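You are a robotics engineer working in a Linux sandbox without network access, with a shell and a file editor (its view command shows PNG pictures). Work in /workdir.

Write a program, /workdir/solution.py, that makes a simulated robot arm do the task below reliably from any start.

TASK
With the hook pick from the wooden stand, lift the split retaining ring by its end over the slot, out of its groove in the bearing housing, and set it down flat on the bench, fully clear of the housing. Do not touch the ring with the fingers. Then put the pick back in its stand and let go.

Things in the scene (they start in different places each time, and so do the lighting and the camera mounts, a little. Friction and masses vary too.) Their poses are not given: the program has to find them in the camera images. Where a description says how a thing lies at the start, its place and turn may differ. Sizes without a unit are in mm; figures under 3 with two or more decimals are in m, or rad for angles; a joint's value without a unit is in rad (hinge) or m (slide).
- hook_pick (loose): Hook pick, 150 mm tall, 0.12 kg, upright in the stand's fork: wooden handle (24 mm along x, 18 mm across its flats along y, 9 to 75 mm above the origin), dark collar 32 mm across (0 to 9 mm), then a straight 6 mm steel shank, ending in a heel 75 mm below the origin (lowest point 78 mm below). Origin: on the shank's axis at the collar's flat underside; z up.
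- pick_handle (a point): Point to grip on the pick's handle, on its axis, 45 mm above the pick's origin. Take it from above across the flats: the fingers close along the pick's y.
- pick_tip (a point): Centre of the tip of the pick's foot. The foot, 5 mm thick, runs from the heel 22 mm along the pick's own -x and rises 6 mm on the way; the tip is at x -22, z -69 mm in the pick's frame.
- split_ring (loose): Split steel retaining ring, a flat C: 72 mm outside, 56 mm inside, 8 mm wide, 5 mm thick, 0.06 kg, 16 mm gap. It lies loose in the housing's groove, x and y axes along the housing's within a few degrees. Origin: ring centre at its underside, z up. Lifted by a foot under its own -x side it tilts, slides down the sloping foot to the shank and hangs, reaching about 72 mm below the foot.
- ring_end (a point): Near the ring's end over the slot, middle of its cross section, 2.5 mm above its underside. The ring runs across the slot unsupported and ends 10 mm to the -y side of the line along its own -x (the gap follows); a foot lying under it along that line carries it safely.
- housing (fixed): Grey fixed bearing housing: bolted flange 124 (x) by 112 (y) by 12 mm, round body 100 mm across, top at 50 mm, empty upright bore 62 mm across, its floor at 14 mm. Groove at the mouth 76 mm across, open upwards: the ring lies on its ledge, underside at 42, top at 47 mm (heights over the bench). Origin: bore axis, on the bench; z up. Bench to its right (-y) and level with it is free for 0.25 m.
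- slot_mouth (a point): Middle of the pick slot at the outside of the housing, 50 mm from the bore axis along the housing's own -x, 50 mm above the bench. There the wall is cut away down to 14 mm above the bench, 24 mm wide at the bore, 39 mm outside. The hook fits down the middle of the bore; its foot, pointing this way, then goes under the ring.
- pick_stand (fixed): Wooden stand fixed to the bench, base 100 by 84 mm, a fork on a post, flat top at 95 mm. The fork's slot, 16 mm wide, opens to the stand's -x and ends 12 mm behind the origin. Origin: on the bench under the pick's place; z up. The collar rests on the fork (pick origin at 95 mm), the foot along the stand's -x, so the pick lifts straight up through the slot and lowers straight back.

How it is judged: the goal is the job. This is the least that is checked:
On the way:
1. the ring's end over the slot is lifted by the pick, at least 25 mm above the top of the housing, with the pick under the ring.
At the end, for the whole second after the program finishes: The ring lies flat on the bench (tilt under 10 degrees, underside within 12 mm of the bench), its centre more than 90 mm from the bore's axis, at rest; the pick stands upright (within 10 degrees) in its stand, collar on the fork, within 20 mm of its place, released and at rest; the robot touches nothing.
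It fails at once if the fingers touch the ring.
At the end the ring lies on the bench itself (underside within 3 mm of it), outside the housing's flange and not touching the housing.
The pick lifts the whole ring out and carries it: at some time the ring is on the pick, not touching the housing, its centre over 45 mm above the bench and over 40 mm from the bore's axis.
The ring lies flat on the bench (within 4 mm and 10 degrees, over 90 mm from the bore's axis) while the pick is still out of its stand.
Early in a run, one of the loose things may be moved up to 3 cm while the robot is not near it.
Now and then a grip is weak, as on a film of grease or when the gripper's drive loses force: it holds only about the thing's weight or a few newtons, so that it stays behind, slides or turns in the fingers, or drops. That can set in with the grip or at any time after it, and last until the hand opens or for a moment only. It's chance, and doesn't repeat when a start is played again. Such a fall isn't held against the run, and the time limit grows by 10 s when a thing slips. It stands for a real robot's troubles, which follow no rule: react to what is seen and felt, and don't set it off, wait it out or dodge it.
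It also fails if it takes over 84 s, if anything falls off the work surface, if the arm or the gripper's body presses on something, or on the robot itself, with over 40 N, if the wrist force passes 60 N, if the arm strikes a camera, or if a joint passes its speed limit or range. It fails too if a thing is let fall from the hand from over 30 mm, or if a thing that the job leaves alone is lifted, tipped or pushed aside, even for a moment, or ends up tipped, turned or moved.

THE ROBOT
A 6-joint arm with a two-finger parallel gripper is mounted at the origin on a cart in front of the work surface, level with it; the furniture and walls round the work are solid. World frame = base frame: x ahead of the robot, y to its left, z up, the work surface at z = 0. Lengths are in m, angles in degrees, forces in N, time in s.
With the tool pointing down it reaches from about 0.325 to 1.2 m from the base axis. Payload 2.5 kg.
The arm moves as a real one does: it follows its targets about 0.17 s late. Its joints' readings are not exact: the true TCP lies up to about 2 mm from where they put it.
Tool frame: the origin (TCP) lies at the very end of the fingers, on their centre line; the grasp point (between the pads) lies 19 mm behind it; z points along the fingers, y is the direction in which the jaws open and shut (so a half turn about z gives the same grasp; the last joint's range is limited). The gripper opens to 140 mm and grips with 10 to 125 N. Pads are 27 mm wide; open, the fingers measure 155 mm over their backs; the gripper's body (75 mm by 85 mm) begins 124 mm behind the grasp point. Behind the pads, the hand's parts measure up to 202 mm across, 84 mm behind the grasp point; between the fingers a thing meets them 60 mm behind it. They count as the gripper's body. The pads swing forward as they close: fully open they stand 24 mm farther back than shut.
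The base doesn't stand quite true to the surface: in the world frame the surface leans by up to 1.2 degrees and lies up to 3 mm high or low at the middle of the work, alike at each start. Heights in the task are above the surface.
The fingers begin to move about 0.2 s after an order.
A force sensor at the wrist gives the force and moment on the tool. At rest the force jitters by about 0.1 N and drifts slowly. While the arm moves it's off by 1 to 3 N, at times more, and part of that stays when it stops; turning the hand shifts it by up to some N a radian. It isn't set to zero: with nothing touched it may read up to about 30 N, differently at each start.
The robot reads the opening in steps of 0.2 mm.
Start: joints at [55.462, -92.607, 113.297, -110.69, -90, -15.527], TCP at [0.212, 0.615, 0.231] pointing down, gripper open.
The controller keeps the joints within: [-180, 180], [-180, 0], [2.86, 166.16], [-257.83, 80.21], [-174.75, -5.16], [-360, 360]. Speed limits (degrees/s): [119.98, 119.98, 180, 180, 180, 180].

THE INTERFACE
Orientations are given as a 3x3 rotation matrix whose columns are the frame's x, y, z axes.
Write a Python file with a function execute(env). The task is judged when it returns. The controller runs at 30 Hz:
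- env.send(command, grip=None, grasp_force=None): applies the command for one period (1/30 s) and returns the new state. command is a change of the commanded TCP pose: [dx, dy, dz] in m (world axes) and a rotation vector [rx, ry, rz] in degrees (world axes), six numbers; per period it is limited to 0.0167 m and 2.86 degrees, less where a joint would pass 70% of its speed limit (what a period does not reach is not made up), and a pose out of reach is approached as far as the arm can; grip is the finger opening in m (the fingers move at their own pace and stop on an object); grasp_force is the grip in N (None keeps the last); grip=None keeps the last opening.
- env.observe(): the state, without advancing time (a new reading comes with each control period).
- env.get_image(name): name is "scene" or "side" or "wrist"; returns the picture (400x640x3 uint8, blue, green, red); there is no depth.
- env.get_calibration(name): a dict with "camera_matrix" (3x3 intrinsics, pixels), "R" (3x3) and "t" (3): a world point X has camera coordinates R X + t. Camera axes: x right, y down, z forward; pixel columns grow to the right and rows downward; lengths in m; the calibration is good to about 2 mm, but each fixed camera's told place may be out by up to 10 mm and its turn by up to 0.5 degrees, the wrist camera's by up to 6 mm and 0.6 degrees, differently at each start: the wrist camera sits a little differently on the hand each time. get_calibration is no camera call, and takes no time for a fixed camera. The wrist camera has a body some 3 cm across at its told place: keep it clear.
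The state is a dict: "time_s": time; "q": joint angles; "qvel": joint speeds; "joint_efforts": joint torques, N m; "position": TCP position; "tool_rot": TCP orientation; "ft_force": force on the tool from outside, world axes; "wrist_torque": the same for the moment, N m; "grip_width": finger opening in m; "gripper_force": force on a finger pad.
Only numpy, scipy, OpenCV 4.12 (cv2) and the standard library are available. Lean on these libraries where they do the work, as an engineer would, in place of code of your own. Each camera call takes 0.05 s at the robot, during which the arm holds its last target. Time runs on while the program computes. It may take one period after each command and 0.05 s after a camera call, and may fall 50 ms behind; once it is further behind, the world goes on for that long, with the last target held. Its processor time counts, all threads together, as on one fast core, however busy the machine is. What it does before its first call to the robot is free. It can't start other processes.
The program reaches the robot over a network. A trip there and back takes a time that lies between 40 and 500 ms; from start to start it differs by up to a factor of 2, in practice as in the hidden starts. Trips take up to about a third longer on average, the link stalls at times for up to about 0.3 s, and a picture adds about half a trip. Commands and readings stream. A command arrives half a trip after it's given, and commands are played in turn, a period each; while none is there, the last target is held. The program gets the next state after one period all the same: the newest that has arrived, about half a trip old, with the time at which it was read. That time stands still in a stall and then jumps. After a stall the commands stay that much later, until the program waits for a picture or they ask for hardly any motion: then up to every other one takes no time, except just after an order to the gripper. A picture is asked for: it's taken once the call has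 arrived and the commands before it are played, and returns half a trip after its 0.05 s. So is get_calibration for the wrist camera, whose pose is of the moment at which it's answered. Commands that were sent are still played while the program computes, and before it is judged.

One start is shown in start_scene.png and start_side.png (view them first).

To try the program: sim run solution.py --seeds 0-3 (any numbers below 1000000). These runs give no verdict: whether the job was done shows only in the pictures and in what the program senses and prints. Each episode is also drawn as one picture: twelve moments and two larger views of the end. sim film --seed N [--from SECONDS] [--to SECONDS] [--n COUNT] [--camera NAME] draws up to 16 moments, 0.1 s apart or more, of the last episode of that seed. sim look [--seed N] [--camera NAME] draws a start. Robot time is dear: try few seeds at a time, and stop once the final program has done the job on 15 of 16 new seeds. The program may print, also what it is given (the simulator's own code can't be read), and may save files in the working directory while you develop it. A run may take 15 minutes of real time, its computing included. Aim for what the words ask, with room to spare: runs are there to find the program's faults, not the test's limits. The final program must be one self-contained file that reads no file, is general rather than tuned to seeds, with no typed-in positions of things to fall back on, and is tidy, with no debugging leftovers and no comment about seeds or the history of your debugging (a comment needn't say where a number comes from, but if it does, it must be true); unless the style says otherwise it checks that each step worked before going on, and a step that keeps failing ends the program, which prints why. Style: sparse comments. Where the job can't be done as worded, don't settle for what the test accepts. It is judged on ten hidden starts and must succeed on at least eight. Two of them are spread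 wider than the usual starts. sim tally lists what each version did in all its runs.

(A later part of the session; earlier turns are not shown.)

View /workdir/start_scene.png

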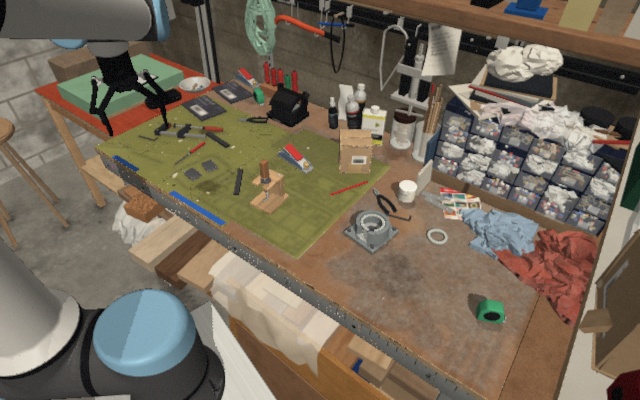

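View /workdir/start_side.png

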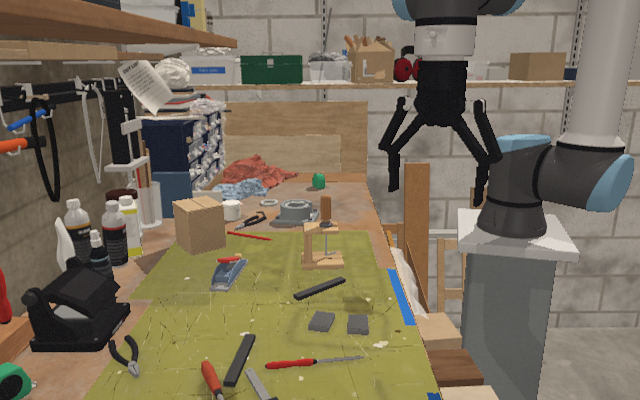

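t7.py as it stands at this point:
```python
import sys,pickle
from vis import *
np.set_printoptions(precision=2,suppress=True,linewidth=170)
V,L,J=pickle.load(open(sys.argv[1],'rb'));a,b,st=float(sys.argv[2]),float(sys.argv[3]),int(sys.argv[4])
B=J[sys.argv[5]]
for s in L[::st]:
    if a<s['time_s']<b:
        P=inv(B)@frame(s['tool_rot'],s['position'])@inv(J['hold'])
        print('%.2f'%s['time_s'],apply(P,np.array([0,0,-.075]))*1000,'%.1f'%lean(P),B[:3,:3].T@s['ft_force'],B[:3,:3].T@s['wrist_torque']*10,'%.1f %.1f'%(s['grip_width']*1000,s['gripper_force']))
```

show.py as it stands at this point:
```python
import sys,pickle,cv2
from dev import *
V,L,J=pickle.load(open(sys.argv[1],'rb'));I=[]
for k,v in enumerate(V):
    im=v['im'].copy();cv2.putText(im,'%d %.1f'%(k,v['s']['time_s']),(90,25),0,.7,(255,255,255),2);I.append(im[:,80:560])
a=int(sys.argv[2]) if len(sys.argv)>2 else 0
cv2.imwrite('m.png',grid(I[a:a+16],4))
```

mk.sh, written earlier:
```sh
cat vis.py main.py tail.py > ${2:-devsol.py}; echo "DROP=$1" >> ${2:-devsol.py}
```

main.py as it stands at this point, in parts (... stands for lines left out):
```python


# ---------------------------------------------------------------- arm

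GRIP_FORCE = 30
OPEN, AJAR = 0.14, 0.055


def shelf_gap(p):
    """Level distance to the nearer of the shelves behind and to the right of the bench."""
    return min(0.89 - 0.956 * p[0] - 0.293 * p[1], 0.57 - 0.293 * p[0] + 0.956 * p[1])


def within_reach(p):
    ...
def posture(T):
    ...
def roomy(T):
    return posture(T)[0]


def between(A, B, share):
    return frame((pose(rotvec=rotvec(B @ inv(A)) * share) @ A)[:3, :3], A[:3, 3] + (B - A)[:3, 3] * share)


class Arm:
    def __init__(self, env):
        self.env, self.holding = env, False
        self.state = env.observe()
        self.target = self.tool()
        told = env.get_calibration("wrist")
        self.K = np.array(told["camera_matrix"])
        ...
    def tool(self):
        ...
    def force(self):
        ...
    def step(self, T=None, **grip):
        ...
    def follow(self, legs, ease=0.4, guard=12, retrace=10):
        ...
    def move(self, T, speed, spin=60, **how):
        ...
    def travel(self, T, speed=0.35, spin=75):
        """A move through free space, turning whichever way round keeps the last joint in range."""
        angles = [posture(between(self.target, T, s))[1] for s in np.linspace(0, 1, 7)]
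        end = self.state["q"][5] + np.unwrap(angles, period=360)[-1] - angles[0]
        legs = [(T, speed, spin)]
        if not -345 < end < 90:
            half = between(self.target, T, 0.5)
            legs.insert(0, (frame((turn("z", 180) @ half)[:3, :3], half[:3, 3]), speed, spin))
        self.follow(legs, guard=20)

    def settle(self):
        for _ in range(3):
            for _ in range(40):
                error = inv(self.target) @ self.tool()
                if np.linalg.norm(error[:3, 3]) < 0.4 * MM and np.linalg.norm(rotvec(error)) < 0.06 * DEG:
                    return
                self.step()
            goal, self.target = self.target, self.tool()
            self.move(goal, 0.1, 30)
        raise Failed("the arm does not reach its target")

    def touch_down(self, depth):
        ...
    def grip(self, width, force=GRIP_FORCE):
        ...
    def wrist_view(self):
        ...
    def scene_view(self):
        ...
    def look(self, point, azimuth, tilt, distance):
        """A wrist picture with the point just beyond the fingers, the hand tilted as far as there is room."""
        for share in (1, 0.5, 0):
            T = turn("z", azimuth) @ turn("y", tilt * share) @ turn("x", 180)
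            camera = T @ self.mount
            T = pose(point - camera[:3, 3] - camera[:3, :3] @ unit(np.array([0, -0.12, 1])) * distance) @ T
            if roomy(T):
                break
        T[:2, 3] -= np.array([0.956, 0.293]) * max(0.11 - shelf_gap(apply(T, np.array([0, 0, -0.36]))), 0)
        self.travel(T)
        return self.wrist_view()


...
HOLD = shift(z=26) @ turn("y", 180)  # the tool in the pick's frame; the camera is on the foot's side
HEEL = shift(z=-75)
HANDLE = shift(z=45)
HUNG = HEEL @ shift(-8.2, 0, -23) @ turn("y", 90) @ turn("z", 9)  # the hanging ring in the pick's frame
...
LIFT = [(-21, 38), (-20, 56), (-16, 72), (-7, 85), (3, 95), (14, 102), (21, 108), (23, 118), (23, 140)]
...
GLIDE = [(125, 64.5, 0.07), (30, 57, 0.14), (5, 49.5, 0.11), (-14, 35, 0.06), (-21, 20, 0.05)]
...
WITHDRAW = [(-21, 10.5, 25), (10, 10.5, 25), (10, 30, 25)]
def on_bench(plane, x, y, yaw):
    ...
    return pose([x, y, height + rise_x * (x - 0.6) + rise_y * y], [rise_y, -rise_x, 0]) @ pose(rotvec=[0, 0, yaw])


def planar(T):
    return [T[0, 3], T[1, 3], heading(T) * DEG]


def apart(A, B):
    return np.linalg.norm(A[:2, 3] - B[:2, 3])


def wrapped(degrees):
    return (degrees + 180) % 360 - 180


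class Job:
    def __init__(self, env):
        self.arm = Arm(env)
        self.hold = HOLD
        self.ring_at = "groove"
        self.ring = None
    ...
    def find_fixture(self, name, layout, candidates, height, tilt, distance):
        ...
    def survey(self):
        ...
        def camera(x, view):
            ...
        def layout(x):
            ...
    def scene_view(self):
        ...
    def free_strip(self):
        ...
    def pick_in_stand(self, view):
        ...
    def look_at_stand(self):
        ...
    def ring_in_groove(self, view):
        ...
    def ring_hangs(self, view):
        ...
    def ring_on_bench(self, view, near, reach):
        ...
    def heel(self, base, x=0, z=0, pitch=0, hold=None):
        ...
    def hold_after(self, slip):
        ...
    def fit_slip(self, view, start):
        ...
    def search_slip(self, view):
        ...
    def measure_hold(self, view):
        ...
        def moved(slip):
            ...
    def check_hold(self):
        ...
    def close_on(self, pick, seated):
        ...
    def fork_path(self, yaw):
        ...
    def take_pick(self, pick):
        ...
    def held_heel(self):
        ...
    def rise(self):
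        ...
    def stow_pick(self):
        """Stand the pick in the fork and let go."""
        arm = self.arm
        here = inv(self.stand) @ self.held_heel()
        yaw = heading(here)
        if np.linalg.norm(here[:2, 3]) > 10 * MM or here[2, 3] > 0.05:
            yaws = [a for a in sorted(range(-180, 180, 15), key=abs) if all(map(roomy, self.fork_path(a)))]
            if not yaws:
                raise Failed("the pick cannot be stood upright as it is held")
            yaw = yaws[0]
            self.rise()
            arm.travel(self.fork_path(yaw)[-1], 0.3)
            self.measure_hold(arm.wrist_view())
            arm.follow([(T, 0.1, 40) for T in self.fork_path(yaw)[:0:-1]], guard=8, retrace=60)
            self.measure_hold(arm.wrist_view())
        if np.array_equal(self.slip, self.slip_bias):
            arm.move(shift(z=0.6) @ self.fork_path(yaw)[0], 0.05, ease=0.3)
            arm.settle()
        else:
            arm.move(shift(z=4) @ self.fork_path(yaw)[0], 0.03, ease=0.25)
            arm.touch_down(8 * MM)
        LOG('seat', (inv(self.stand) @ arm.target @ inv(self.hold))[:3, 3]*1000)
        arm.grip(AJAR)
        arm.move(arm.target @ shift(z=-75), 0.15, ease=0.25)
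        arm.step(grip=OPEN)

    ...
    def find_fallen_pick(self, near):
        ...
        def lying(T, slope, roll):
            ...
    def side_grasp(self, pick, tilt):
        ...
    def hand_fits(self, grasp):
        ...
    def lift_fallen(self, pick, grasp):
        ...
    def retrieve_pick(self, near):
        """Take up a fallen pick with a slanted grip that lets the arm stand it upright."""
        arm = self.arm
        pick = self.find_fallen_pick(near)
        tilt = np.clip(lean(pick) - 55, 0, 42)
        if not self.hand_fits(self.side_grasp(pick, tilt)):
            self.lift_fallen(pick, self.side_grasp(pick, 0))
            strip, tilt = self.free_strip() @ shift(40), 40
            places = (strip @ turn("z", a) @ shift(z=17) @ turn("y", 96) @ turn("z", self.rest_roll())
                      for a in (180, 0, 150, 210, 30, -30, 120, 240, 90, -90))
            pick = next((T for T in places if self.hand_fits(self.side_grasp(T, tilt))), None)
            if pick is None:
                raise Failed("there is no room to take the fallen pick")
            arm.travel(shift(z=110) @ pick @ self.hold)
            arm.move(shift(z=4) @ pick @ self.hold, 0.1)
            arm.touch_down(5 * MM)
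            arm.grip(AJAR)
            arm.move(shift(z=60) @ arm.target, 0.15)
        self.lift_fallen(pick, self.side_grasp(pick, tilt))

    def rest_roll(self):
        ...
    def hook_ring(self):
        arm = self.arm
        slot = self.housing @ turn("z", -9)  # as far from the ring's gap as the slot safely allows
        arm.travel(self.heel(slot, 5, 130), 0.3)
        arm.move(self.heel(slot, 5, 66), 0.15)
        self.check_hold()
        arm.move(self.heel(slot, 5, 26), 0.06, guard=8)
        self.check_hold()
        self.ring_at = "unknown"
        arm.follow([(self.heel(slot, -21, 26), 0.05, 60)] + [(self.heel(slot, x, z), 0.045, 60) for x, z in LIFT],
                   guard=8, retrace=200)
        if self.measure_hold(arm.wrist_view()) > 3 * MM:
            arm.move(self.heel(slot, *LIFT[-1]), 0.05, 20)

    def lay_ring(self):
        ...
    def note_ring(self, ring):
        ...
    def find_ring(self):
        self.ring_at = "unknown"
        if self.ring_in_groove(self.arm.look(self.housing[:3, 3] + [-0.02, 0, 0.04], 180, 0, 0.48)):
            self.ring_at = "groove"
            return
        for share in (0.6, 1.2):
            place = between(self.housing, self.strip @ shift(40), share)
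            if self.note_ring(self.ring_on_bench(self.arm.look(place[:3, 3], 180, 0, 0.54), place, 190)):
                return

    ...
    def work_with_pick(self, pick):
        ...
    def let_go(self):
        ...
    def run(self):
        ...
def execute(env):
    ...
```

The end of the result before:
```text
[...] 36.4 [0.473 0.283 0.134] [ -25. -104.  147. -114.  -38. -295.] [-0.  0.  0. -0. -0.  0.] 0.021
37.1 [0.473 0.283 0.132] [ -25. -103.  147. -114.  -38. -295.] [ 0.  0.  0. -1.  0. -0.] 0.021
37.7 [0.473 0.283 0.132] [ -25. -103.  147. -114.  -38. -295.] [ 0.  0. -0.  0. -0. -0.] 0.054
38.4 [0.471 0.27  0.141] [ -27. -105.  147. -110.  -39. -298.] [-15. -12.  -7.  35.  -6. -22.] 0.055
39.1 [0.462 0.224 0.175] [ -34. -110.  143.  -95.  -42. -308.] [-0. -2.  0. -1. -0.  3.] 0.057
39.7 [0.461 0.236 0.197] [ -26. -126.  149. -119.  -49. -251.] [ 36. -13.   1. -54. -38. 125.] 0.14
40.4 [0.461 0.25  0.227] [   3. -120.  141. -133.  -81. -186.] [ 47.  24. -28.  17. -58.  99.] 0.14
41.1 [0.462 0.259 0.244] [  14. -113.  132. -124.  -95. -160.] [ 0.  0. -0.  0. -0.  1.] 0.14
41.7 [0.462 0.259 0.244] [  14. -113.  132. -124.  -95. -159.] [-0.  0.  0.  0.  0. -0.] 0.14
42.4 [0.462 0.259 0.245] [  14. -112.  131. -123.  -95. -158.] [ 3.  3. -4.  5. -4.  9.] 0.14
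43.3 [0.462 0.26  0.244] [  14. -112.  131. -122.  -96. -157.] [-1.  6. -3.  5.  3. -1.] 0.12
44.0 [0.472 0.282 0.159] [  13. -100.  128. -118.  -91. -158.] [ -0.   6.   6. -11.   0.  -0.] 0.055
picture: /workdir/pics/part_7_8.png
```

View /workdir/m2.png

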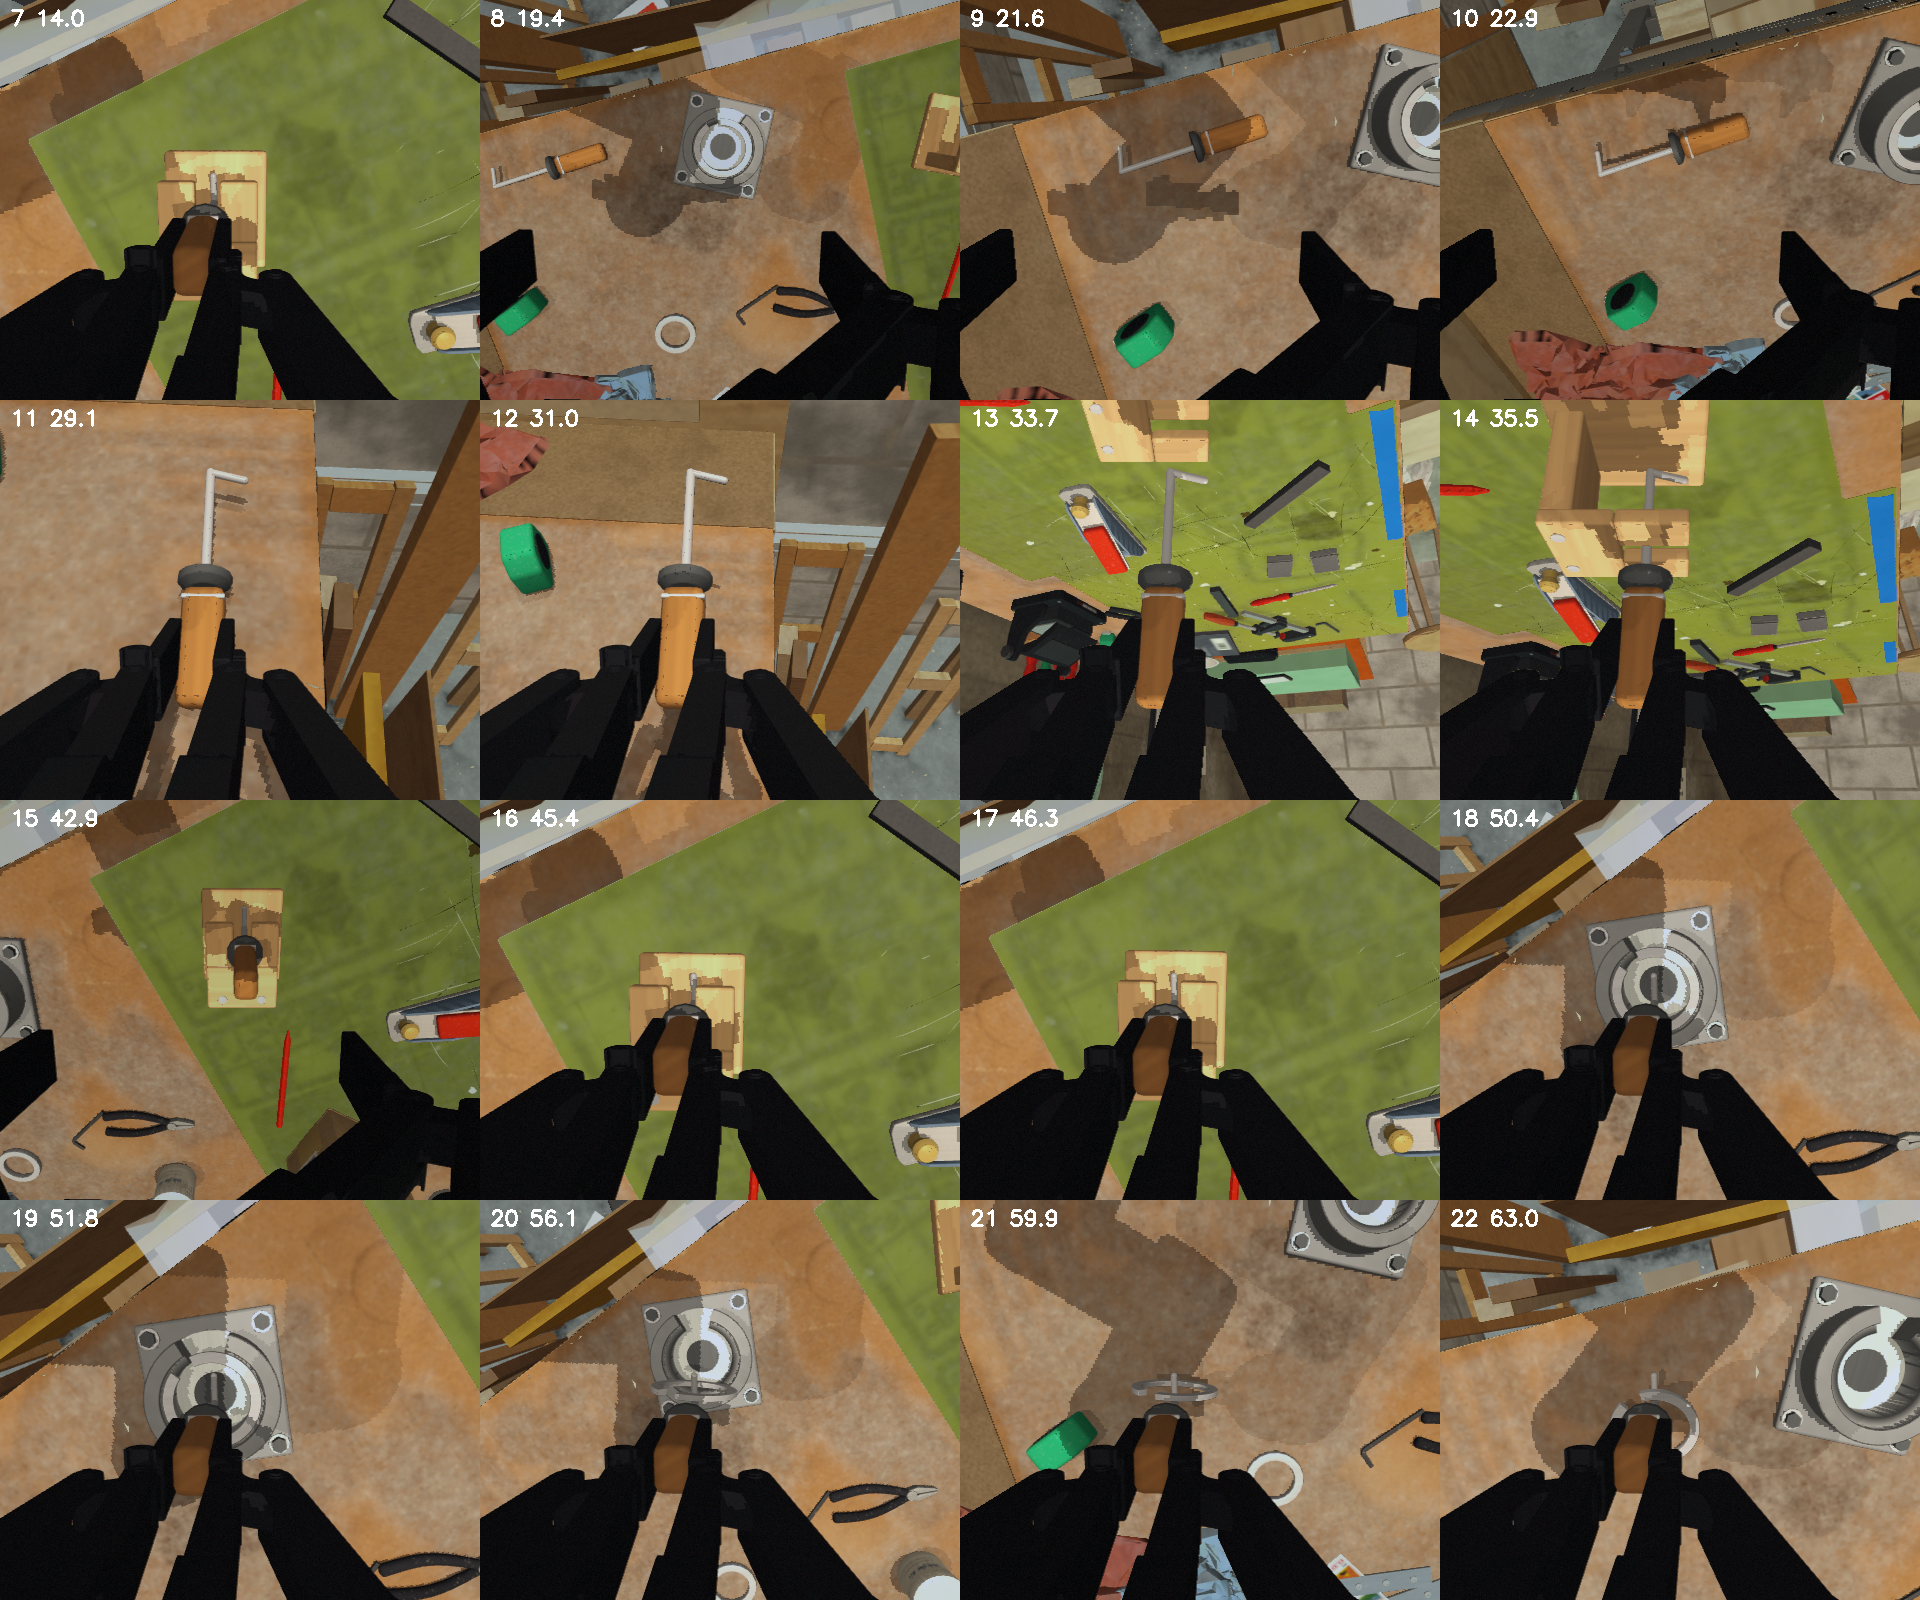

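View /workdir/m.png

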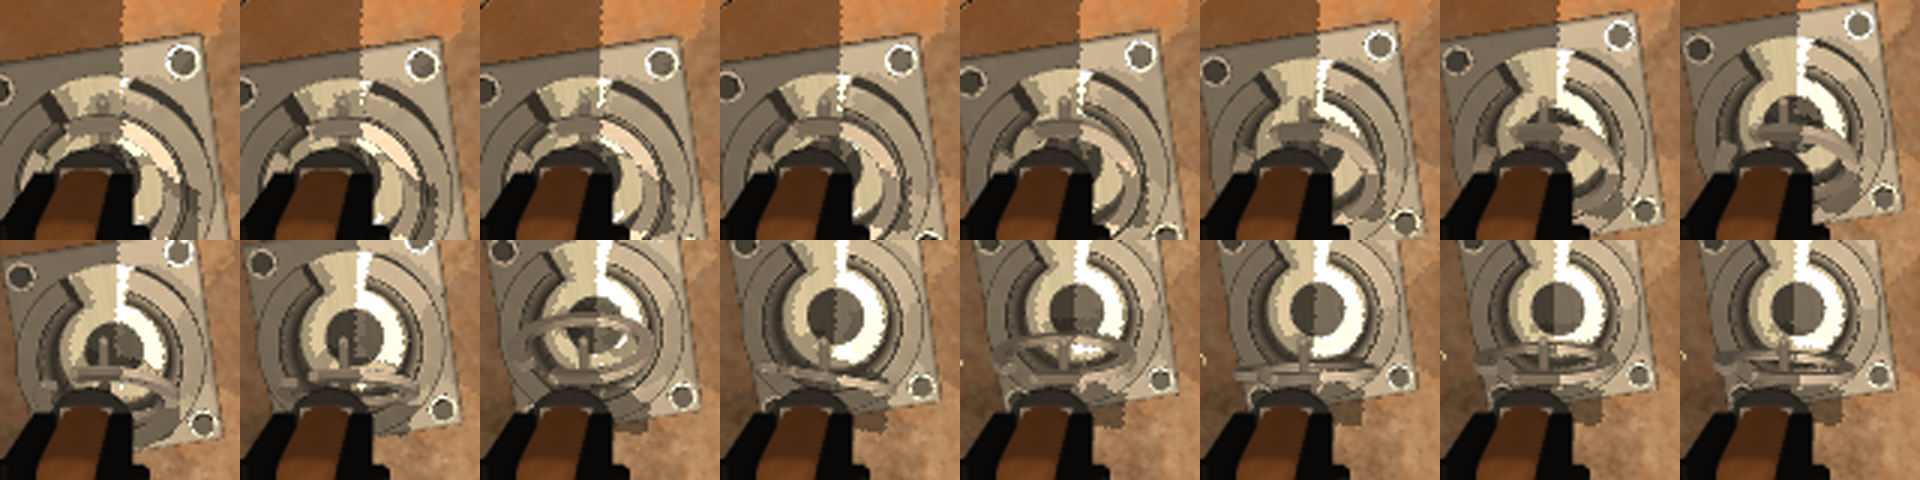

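```bash
cd /workdir; python3 - <<'E'
s=open('main.py').read()
a=s.index("def shelf_gap");b=s.index("class Arm:")
s=s[:a]+'''def shelf_gaps(p):
    return np.array([0.89, 0.57]) - SHELVES @ p[:2]


def within_reach(p):
    return 0.33 < np.hypot(p[0], p[1]) < 1.0 and shelf_gaps(p).min() > 0.02


def linkage(point, along):
    """For a tool point and direction: the wrist's centre, the base's angle and the axes of joints 4 and 5."""
    wrist = point - 0.36 * along
    base = np.arctan2(wrist[1], wrist[0]) - np.arcsin(min(0.174 / np.hypot(wrist[0], wrist[1]), 1))
    side = np.array([-np.sin(base), np.cos(base), 0])
    return wrist, base / DEG, side, unit(np.cross(along, side))


def last_joint(T):
    outward = linkage(T[:3, 3], T[:3, 2])[3]
    return -np.arctan2(T[:3, 0] @ np.cross(outward, T[:3, 2]), T[:3, 0] @ outward) / DEG


def roomy(T):
    """Whether the wrist keeps clear of shelves, bench, shoulder and its own singularity."""
    wrist, _, side, outward = linkage(T[:3, 3], T[:3, 2])
    forearm_end = wrist - 0.12 * outward - 0.174 * side
    return (shelf_gaps(wrist).min() > 0.1 and np.hypot(wrist[0], wrist[1]) > 0.32 and abs(T[:3, 2] @ side) < 0.87
            and forearm_end[2] > 0.2 and np.linalg.norm(forearm_end - [0, 0, 0.181]) > 0.29)


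def wrapped(degrees):
    return (degrees + 180) % 360 - 180


'''+s[b:]
s=s.replace('''OPEN, AJAR = 0.14, 0.055
''','''OPEN, AJAR = 0.14, 0.055
SHELVES = np.array([[0.956, 0.293], [0.293, -0.956]])  # towards the shelves behind and to the right of the bench
''')
a=s.index('''        """A move through free space''');b=s.index("    def settle")
s=s[:a]+'''        """A move through free space that keeps the base and the last joint within range and speed."""
        start = self.target
        first = self.state["q"][5] + wrapped(last_joint(start) - self.state["q"][5])
        last = min((a for a in last_joint(T) + np.array([-360, 0, 360]) if -345 < a < 100), key=lambda a: abs(a - first))
        legs, before, base_before = [], start, linkage(start[:3, 3], start[:3, 2])[1]
        for share in np.arange(1, 9) / 8:
            blend, twist = start + (T - start) * share, (first + (last - first) * share) * DEG
            point, along = blend[:3, 3], unit(blend[:3, 2])
            _, base, _, outward = linkage(point, along)
            across = np.cos(twist) * outward - np.sin(twist) * np.cross(outward, along)
            knot = frame(np.c_[across, np.cross(along, across), along], point)
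            length, angle = np.linalg.norm(point - before[:3, 3]), np.linalg.norm(rotvec(knot @ inv(before))) / DEG
            time = max(length / speed, angle / spin, abs(base - base_before) / 60, abs(last - first) / 8 / 105, 0.01)
            legs.append((knot, length / time + 1e-6, angle / time + 1e-6))
            before, base_before = knot, base
        self.follow(legs, guard=20)

'''+s[b:]
s=s.replace('''        T[:2, 3] -= np.array([0.956, 0.293]) * max(0.11 - shelf_gap(apply(T, np.array([0, 0, -0.36]))), 0)
''','''        T[:2, 3] -= np.maximum(0.11 - shelf_gaps(T[:3, 3] - 0.36 * T[:3, 2]), 0) @ SHELVES
''')
s=s.replace('''def wrapped(degrees):
    return (degrees + 180) % 360 - 180


class Job''','class Job').replace('''def apart(A, B):
    return np.linalg.norm(A[:2, 3] - B[:2, 3])


''','')
s=s.replace("place = between(self.housing, self.strip @ shift(40), share)","place = pose((self.strip @ shift(40) - self.housing)[:3, 3] * share) @ self.housing")
s=s.replace("[-1], 0.3)","[-1], 0.25)").replace("5, 130), 0.3)","5, 130), 0.25)")
s=s.replace('''        arm.grip(AJAR)
        arm.move(pose([0, 0, max(0.26''','''        if arm.state["grip_width"] > 0.01:
            arm.grip(AJAR)
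        arm.move(pose([0, 0, max(0.26''')
open('main.py','w').write(s)
E
sh mk.sh "(25.6,.03,9)" a.py; sh mk.sh "(19.3,.03,9)" b.py;  sim run a.py --seeds 9 | cut -c1-190 | grep -v -e " fit \[ *-\?[0-9.]* .* .* .* .* .* .* .* .* .* .* .* .* .* .* .* .* .* .* .* .* .* .* .* .* .* .* .* .*"; sim run b.py --seeds 10 | cut -c1-190
```

```text
seed 9: ran (66.48 s, 2.35 s of it while the program computed)
  peaks (forces smoothed over 0.04 s; joint_speed as a share of its limit): {'wrist_N': 42.35, 'joint_speed': 0.43}
  printed:
    2.8 stand 0.6312558650970459 -16.0
    4.9 housing 0.6604722142219543 32.0
    7.2 side 0
       -0.58    1.33   35.1    -0.03    0.15] [0.98 0.97 0.93 0.   0.   0.   0.8  0.91 0.13 0.   0.87 0.9  1.   0.93 0.91 0.96 0.92 0.97 0.9  0.64]
    9.8 strip [-100.   -173.21    1.11] 104.99871303528651
    9.8 in stand [-0.63  1.3   0.01] 2.001594570785846 0.9285714285714286
    12.3 closed 0.017404 [-0.1  -0.11  0.05  0.04 -0.2  -0.07] 0.7213393501613451
    13.2 hold [-0.06 -0.02  0.08 -0.01 -0.06  0.01] 0.1 0.74
    17.5 hold [-0.05  0.05 -0.1  -0.1   0.49 -0.1 ] 1.1 0.54
    18.9 hold [-0.03  0.   -0.36 -0.07  0.55 -0.06] 1.3 0.55
    23.2 hold [-0.03  0.   -0.42 -0.07  0.12 -0.08] 0.5 0.57
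    26.3 s: the pick fell from the fingers
    29.9 fallen 0.47661006450653076 [0.47 0.05 0.02]
    33.0 fallen fit [0.46 0.05 0.02] [-0.79 -0.6  -0.1 ] [-0.02 -0.99] [np.float64(0.87), np.float64(0.81), np.float64(0.85), np.float64(0.84), np.float64(0.81), np.float64(0.79)]
    40.9 closed 0.021068 [-0.45 -0.19  0.05 -0.35 -0.71  0.03] 0.7936144196585323
    44.4 hold [-0.04  0.09  0.02  0.37  0.06 -0.03] 0.0 0.8
    stopped: the arm does not reach its target
    d/r15.pkl
seed 9 drawn, picture: /workdir/pics/film_17_9.png
1 run
seed 10: ran (55.24 s, 2.18 s of it while the program computed)
  peaks (forces smoothed over 0.04 s; joint_speed as a share of its limit): {'wrist_N': 35.61, 'joint_speed': 0.48}
  printed:
    3.4 stand 0.6420129537582397 -8.0
    5.5 housing 0.5988847017288208 -24.0
    7.9 side 0
    10.1 fit [   2.67   -3.62   -2.48   -1.54    2.23    4.32    1.33    4.97   -3.18   -4.76   -0.82   -3.35   -1.07   12.58   -4.27  570.23  264.25 -107.52  555.35   28.65 -399.7
        2.03    1.69   97.66   -0.09    0.06] [0.99 0.98 0.92 0.97 0.27 0.   0.69 0.88 1.   0.84 0.77 0.76 1.   0.92 0.91 0.96 0.96 0.98 0.9  0.76]
    10.4 strip [  44.   -164.21    1.25] -14.99966908274283
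    10.4 in stand [ 2.16  1.45 -0.02] 2.890880032240732 0.9215686274509803
    12.9 closed 0.017404 [-0.07 -0.15 -1.24  0.06  0.11  0.04] 1.0
    13.9 hold [-0.   -0.    0.04 -0.02 -0.01 -0.07] 0.1 0.98
    17.8 hold [-0.01 -0.01  0.13 -0.01  0.1  -0.05] 0.3 0.67
    19.4 hold [ 0.    0.03 -0.07 -0.    0.38 -0.2 ] 0.8 0.63
    23.7 hold [ 0.06  0.13 -2.59 -0.11  4.34  0.01] 9.3 0.2
    24.1 HOLD [ 0.2   0.59  3.77 -0.41 -4.42 -0.07] 10.4 0.54
    28.5 hold [ 0.07  0.15 -0.68 -0.19  0.57  0.17] 1.5 0.78
    28.6 hangs 0.598327100276947
    31.5 hold [ 0.09  0.22 -0.59 -0.22  0.4   0.18] 1.2 0.8
    the foot touched down while laying the ring
    35.6 on bench [-73.46  92.51  -0.24] 1.5489162386747752 0.003044491164563708 0.2469259530059562
    37.7 hold [ 0.05  0.17 -0.51 -0.19  0.24 -0.03] 0.9 0.77
    37.8 hangs 0.6001874208450317
    40.7 hold [ 0.07  0.18 -0.87 -0.15  0.53  0.16] 1.5 0.8
    the foot touched down while laying the ring
    44.7 on bench [-73.45  92.52  -0.23] 1.4924820514430155 0.0030206476871451325 0.2507098962452786
    46.8 hold [ 0.05  0.16 -0.7  -0.13  0.46  0.08] 1.3 0.79
    46.8 hangs 0.5879038572311401
    49.8 hold [ 0.05  0.14 -0.81 -0.15  0.52  0.19] 1.4 0.79
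    the foot touched down while laying the ring
    53.9 on bench [-73.43  92.49  -0.24] 1.5405740049895933 0.0032852123066320947 0.2482329124261525
    stopped: the ring does not come off the foot
    d/r16.pkl
seed 10 drawn, picture: /workdir/pics/film_18_10.png
1 run
```

View /workdir/pics/film_17_9.png

```bash
cd /workdir; python3 t7.py d/r16.pkl 31 34 3 strip; python3 show.py d/r15.pkl 9; cp m.png m2.png;  python3 - <<'E'
import pickle,numpy as np
V,L,J=pickle.load(open('d/r15.pkl','rb'))
for s in L[::20]:
    if 33<s['time_s']<64: print(round(s['time_s'],1),s['position'].round(3),s['tool_rot'][:,2].round(2),s['q'].round(),s['ft_force'].round(),round(s['grip_width'],3))
E
python3 show.py d/r16.pkl 7
```

View /workdir/m.png

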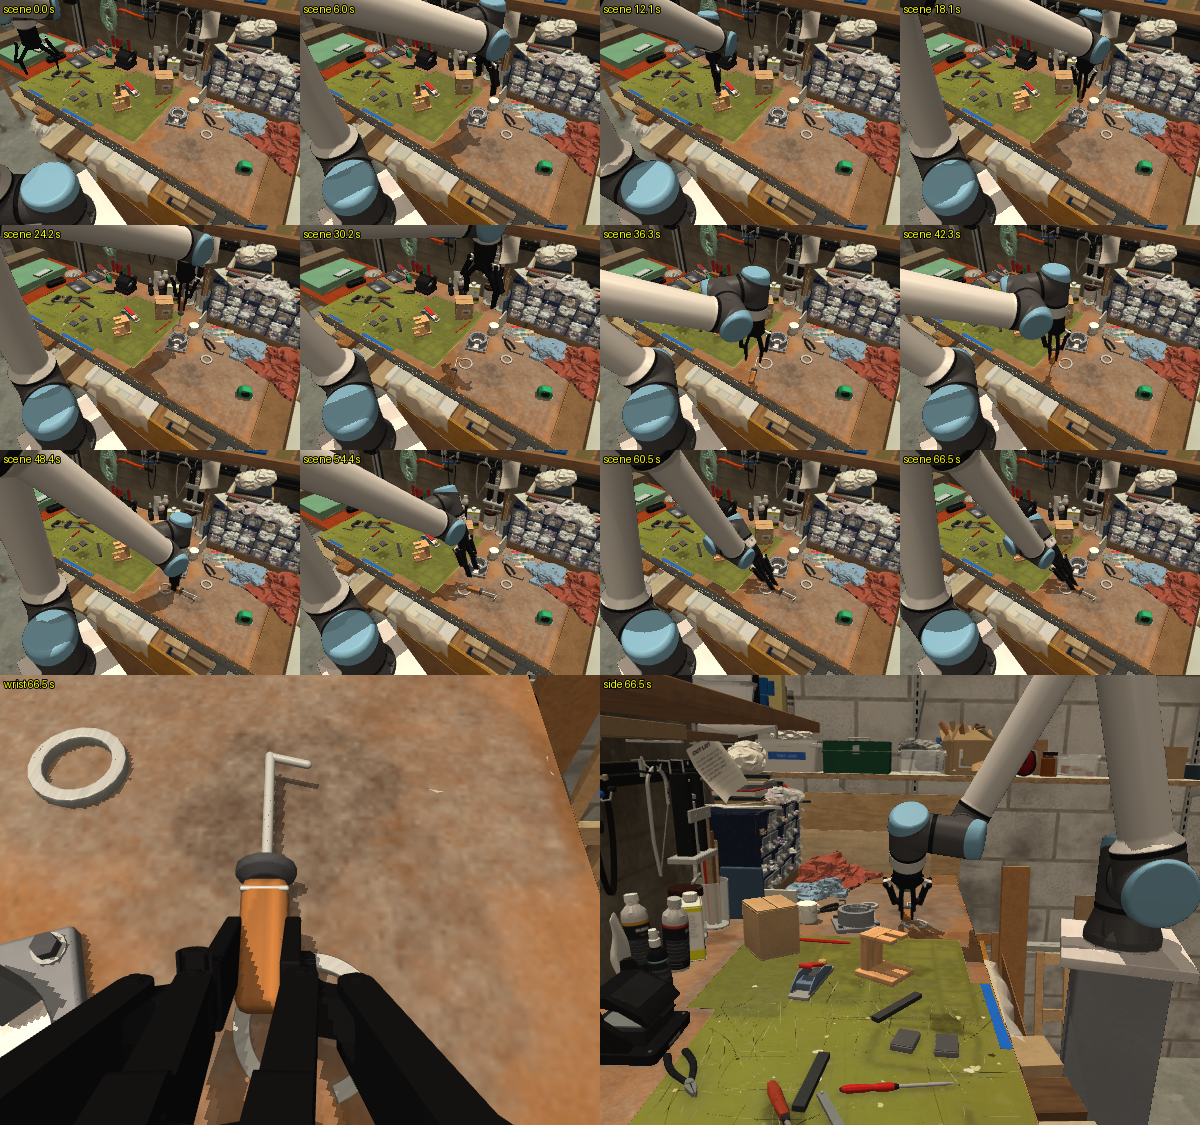

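```text
31.01 [-16.46   0.04  29.08] 0.0 [-0.48 12.64  5.97] [ 0.09 -4.05  3.29] 17.2 31.5
31.12 [-18.79   0.03  24.73] 0.0 [-0.23 13.34  5.6 ] [ 0.08 -4.18  3.28] 17.2 31.5
31.21 [-20.14   0.07  22.09] 0.0 [-0.2  12.74  5.49] [ 0.17 -4.08  3.21] 17.2 31.5
31.32 [-20.86   0.05  20.58] 0.0 [-0.21 12.79  5.83] [ 0.14 -4.03  3.24] 17.2 31.5
31.61 [-21.15   0.04  19.93] 0.0 [-0.19 12.64  5.89] [ 0.01 -4.29  3.28] 17.2 31.5
31.71 [-21.14   0.03  19.89] 0.0 [-0.09 12.63  5.98] [ 0.05 -4.43  3.28] 17.2 31.5
31.79 [-21.12   0.06  19.88] 0.0 [-0.13 12.62  5.99] [ 0.16 -4.26  3.3 ] 17.2 31.5
31.89 [-20.99   0.02  19.82] 0.2 [ 0.37 12.68  6.01] [-0.02 -4.38  3.28] 17.2 31.5
32.00 [-20.91  -0.    19.14] 1.0 [ 0.8  12.65  6.22] [-0.1  -4.38  3.13] 17.2 31.5
32.11 [-20.89   0.02  18.29] 2.2 [-0.13 12.74  6.38] [-0.02 -3.38  3.25] 17.2 31.5
32.21 [-20.66  -0.03  17.28] 3.9 [-1.34 12.4  11.19] [0.82 2.64 3.02] 17.2 32.0
32.30 [-19.92  -0.17  16.81] 5.8 [-4.   13.32 24.01] [ 3.86 14.19  2.99] 17.2 33.4
32.40 [-18.92  -0.39  16.52] 8.0 [-6.35 14.11 37.06] [ 5.37 19.58  3.12] 17.2 34.7
32.50 [-18.54  -0.43  16.5 ] 9.4 [-8.94 13.98 41.63] [ 3.63 15.89  3.02] 17.2 35.5
32.60 [-19.17  -0.37  16.61] 8.0 [-1.17 11.65 21.32] [-1.78 -5.45  2.85] 17.2 33.4
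32.68 [-19.87  -0.17  17.14] 5.4 [ 1.38 12.98  8.63] [-0.81 -8.51  3.17] 17.2 32.0
32.68 [-19.87  -0.17  17.14] 5.4 [ 1.38 12.98  8.63] [-0.81 -8.51  3.17] 17.2 32.0
32.90 [-20.52  -0.09  19.43] 0.8 [ 0.9  12.7   6.17] [ 0.02 -4.91  3.29] 17.2 31.7
33.01 [-20.91   0.03  19.76] 0.4 [-0.04 12.56  5.72] [ 0.06 -4.37  3.3 ] 17.2 31.6
33.11 [-21.12   0.07  20.79] 0.2 [-0.56 12.77  5.51] [ 0.08 -4.17  3.27] 17.2 31.6
33.21 [-21.18   0.1   23.37] 0.2 [-0.33 12.72  5.62] [-0.09 -4.25  3.17] 17.2 31.6
33.30 [-21.07   0.09  27.05] 0.2 [-0.33 12.88  5.84] [-0.05 -4.1   3.16] 17.2 31.6
33.41 [-20.96   0.06  31.97] 0.2 [-0.44 12.86  5.77] [ 0.11 -4.21  3.24] 17.2 31.6
33.51 [-20.82   0.01  35.91] 0.2 [-0.13 12.88  6.12] [ 0.02 -4.08  3.39] 17.2 31.6
33.60 [-20.74   0.03  38.2 ] 0.2 [-0.11 12.58  6.35] [ 0.04 -4.01  3.25] 17.2 31.6
33.71 [-20.77   0.04  39.31] 0.2 [-0.11 12.67  6.11] [ 0.11 -4.04  3.19] 17.2 31.6
33.81 [-20.72   0.06  39.67] 0.2 [-0.08 12.55  5.81] [ 0.02 -4.07  3.19] 17.2 31.6
33.90 [-19.8    0.05  40.37] 0.4 [-0.04 12.7   5.36] [ 0.16 -3.65  3.2 ] 17.2 31.6
33.2 [0.462 0.035 0.214] [ 0.19  0.   -0.98] [ -21. -121.  137. -117.  -86. -201.] [-5. -2. -6.] 0.14
33.9 [0.455 0.033 0.201] [ 0.15 -0.   -0.99] [ -21. -119.  137. -116.  -87. -169.] [-4. -2. -4.] 0.055
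34.5 [0.444 0.029 0.179] [ 0.08 -0.   -1.  ] [ -21. -117.  137. -115.  -88. -120.] [-4. -2. -6.] 0.055
35.2 [0.434 0.026 0.157] [ 0.02 -0.   -1.  ] [ -20. -114.  138. -114.  -90.  -70.] [-6. -4. -6.] 0.055
35.9 [0.431 0.025 0.151] [ 0. -0. -1.] [ -20. -114.  138. -114.  -90.  -58.] [-4. -3. -6.] 0.055
36.5 [0.431 0.025 0.11 ] [ 0. -0. -1.] [ -20. -111.  141. -120.  -90.  -58.] [-5. -4. -6.] 0.055
37.2 [0.431 0.025 0.036] [-0.  0. -1.] [ -20. -104.  146. -131.  -90.  -58.] [-4. -3. -6.] 0.055
37.9 [0.431 0.025 0.004] [-0.  0. -1.] [ -20. -101.  148. -137.  -90.  -58.] [-4. -3. -6.] 0.055
38.5 [0.431 0.025 0.002] [ 0. -0. -1.] [ -20. -100.  148. -138.  -90.  -58.] [-4. -3. -1.] 0.021
39.2 [0.431 0.025 0.002] [ 0. -0. -1.] [ -20. -100.  148. -138.  -90.  -58.] [-4. -3. -1.] 0.021
39.9 [0.431 0.025 0.002] [ 0. -0. -1.] [ -20. -100.  148. -138.  -90.  -58.] [-4. -3. -1.] 0.021
40.5 [0.431 0.025 0.002] [ 0. -0. -1.] [ -20. -100.  148. -138.  -90.  -58.] [-3. -3.  1.] 0.021
41.3 [0.43  0.025 0.007] [-0.  0. -1.] [ -20. -101.  148. -137.  -90.  -58.] [-4. -3. -9.] 0.021
42.0 [0.431 0.025 0.099] [-0.  0. -1.] [ -20. -110.  142. -121.  -90.  -58.] [-4. -4. -7.] 0.021
42.7 [0.43  0.025 0.151] [-0.  0. -1.] [ -20. -114.  138. -114.  -90.  -58.] [-4. -3. -7.] 0.021
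43.3 [0.43  0.025 0.151] [-0.  0. -1.] [ -20. -114.  138. -114.  -90.  -58.] [-4. -3. -7.] 0.021
44.0 [0.43  0.025 0.151] [-0.  0. -1.] [ -20. -114.  138. -114.  -90.  -58.] [-4. -3. -7.] 0.021
44.9 [0.437 0.025 0.15 ] [ 0. -0. -1.] [ -20. -113.  137. -114.  -90.  -53.] [-4. -3. -6.] 0.021
45.6 [0.495 0.021 0.133] [ 0.01 -0.01 -1.  ] [ -18. -105.  134. -120.  -91.   -4.] [-6. -3. -8.] 0.021
46.3 [0.558 0.017 0.115] [ 0.02 -0.02 -1.  ] [ -16.  -97.  130. -125.  -91.   48.] [-6. -1. -7.] 0.021
46.9 [0.571 0.016 0.103] [ 0.02 -0.03 -1.  ] [ -15.  -94.  130. -127.  -91.   60.] [-6. -3. -7.] 0.021
47.6 [0.571 0.016 0.041] [ 0.02 -0.03 -1.  ] [ -15.  -89.  133. -135.  -91.   60.] [-6. -3. -7.] 0.021
48.3 [0.573 0.016 0.007] [ 0.02 -0.03 -1.  ] [ -15.  -86.  135. -140.  -91.   60.] [-8. -3. 19.] 0.021
48.9 [0.573 0.016 0.007] [ 0.02 -0.03 -1.  ] [ -15.  -86.  135. -140.  -91.   60.] [-9. -2. 21.] 0.021
49.6 [0.573 0.016 0.007] [ 0.02 -0.03 -1.  ] [ -15.  -86.  135. -140.  -91.   60.] [-9. -3. 22.] 0.021
50.2 [0.572 0.016 0.006] [ 0.02 -0.03 -1.  ] [ -15.  -86.  135. -140.  -91.   60.] [-4. -5. 26.] 0.021
50.9 [0.572 0.016 0.006] [ 0.02 -0.03 -1.  ] [ -15.  -86.  135. -140.  -91.   60.] [-4. -5. 25.] 0.021
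51.6 [0.572 0.016 0.006] [ 0.02 -0.03 -1.  ] [ -15.  -86.  135. -140.  -91.   60.] [-4. -3. 25.] 0.021
52.2 [0.571 0.016 0.005] [ 0.02 -0.03 -1.  ] [ -15.  -86.  135. -140.  -91.   60.] [-9. -4. 38.] 0.021
52.9 [0.568 0.017 0.003] [ 0.01 -0.02 -1.  ] [ -15.  -86.  135. -140.  -91.   60.] [-6. -3. -6.] 0.055
53.6 [0.569 0.017 0.055] [ 0.01 -0.02 -1.  ] [ -15.  -91.  133. -133.  -91.   60.] [-5. -3. -6.] 0.055
54.2 [0.565 0.024 0.088] [ 0.06 -0.22 -0.97] [  -8.  -93.  133. -135. -102.   67.] [-6. -3. -6.] 0.055
54.9 [0.561 0.041 0.149] [ 0.16 -0.62 -0.77] [  10.  -91.  132. -135. -130.   84.] [-6. -2. -6.] 0.055
55.6 [0.561 0.041 0.149] [ 0.16 -0.62 -0.77] [  10.  -91.  132. -135. -130.   84.] [-6. -3. -6.] 0.055
56.2 [0.561 0.041 0.149] [ 0.16 -0.62 -0.77] [  10.  -91.  132. -135. -130.   84.] [-6. -3. -6.] 0.055
56.9 [0.564 0.04  0.151] [ 0.17 -0.62 -0.77] [  10.  -91.  132. -135. -130.   83.] [-6. -2. -6.] 0.055
57.6 [0.564 0.04  0.076] [ 0.17 -0.62 -0.77] [  10.  -84.  135. -146. -130.   83.] [-5. -2. -7.] 0.055
58.3 [0.566 0.033 0.033] [ 0.17 -0.62 -0.77] [   9.  -79.  137. -153. -130.   82.] [-6. -2. -6.] 0.055
58.9 [0.57  0.016 0.012] [ 0.17 -0.62 -0.77] [   7.  -76.  138. -158. -130.   80.] [-6. -3. -6.] 0.055
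59.6 [0.571 0.015 0.012] [ 0.17 -0.62 -0.77] [   7.  -76.  138. -158. -130.   80.] [-5. -4. 10.] 0.021
60.2 [0.571 0.015 0.012] [ 0.17 -0.62 -0.77] [   7.  -76.  138. -158. -130.   80.] [-6. -3.  5.] 0.024
60.9 [0.571 0.015 0.012] [ 0.17 -0.62 -0.77] [   7.  -76.  138. -158. -130.   80.] [-6. -3.  5.] 0.024
61.6 [0.571 0.015 0.012] [ 0.17 -0.62 -0.77] [   7.  -76.  138. -158. -130.   80.] [-5. -3. 11.] 0.024
62.3 [0.571 0.015 0.012] [ 0.17 -0.62 -0.77] [   7.  -76.  138. -158. -130.   80.] [-5. -3. 12.] 0.024
62.9 [0.571 0.015 0.012] [ 0.17 -0.62 -0.77] [   7.  -76.  138. -158. -130.   80.] [-5. -3. 12.] 0.024
63.6 [0.571 0.015 0.011] [ 0.17 -0.62 -0.77] [   7.  -76.  138. -158. -130.   80.] [-5. -3. 16.] 0.024
```

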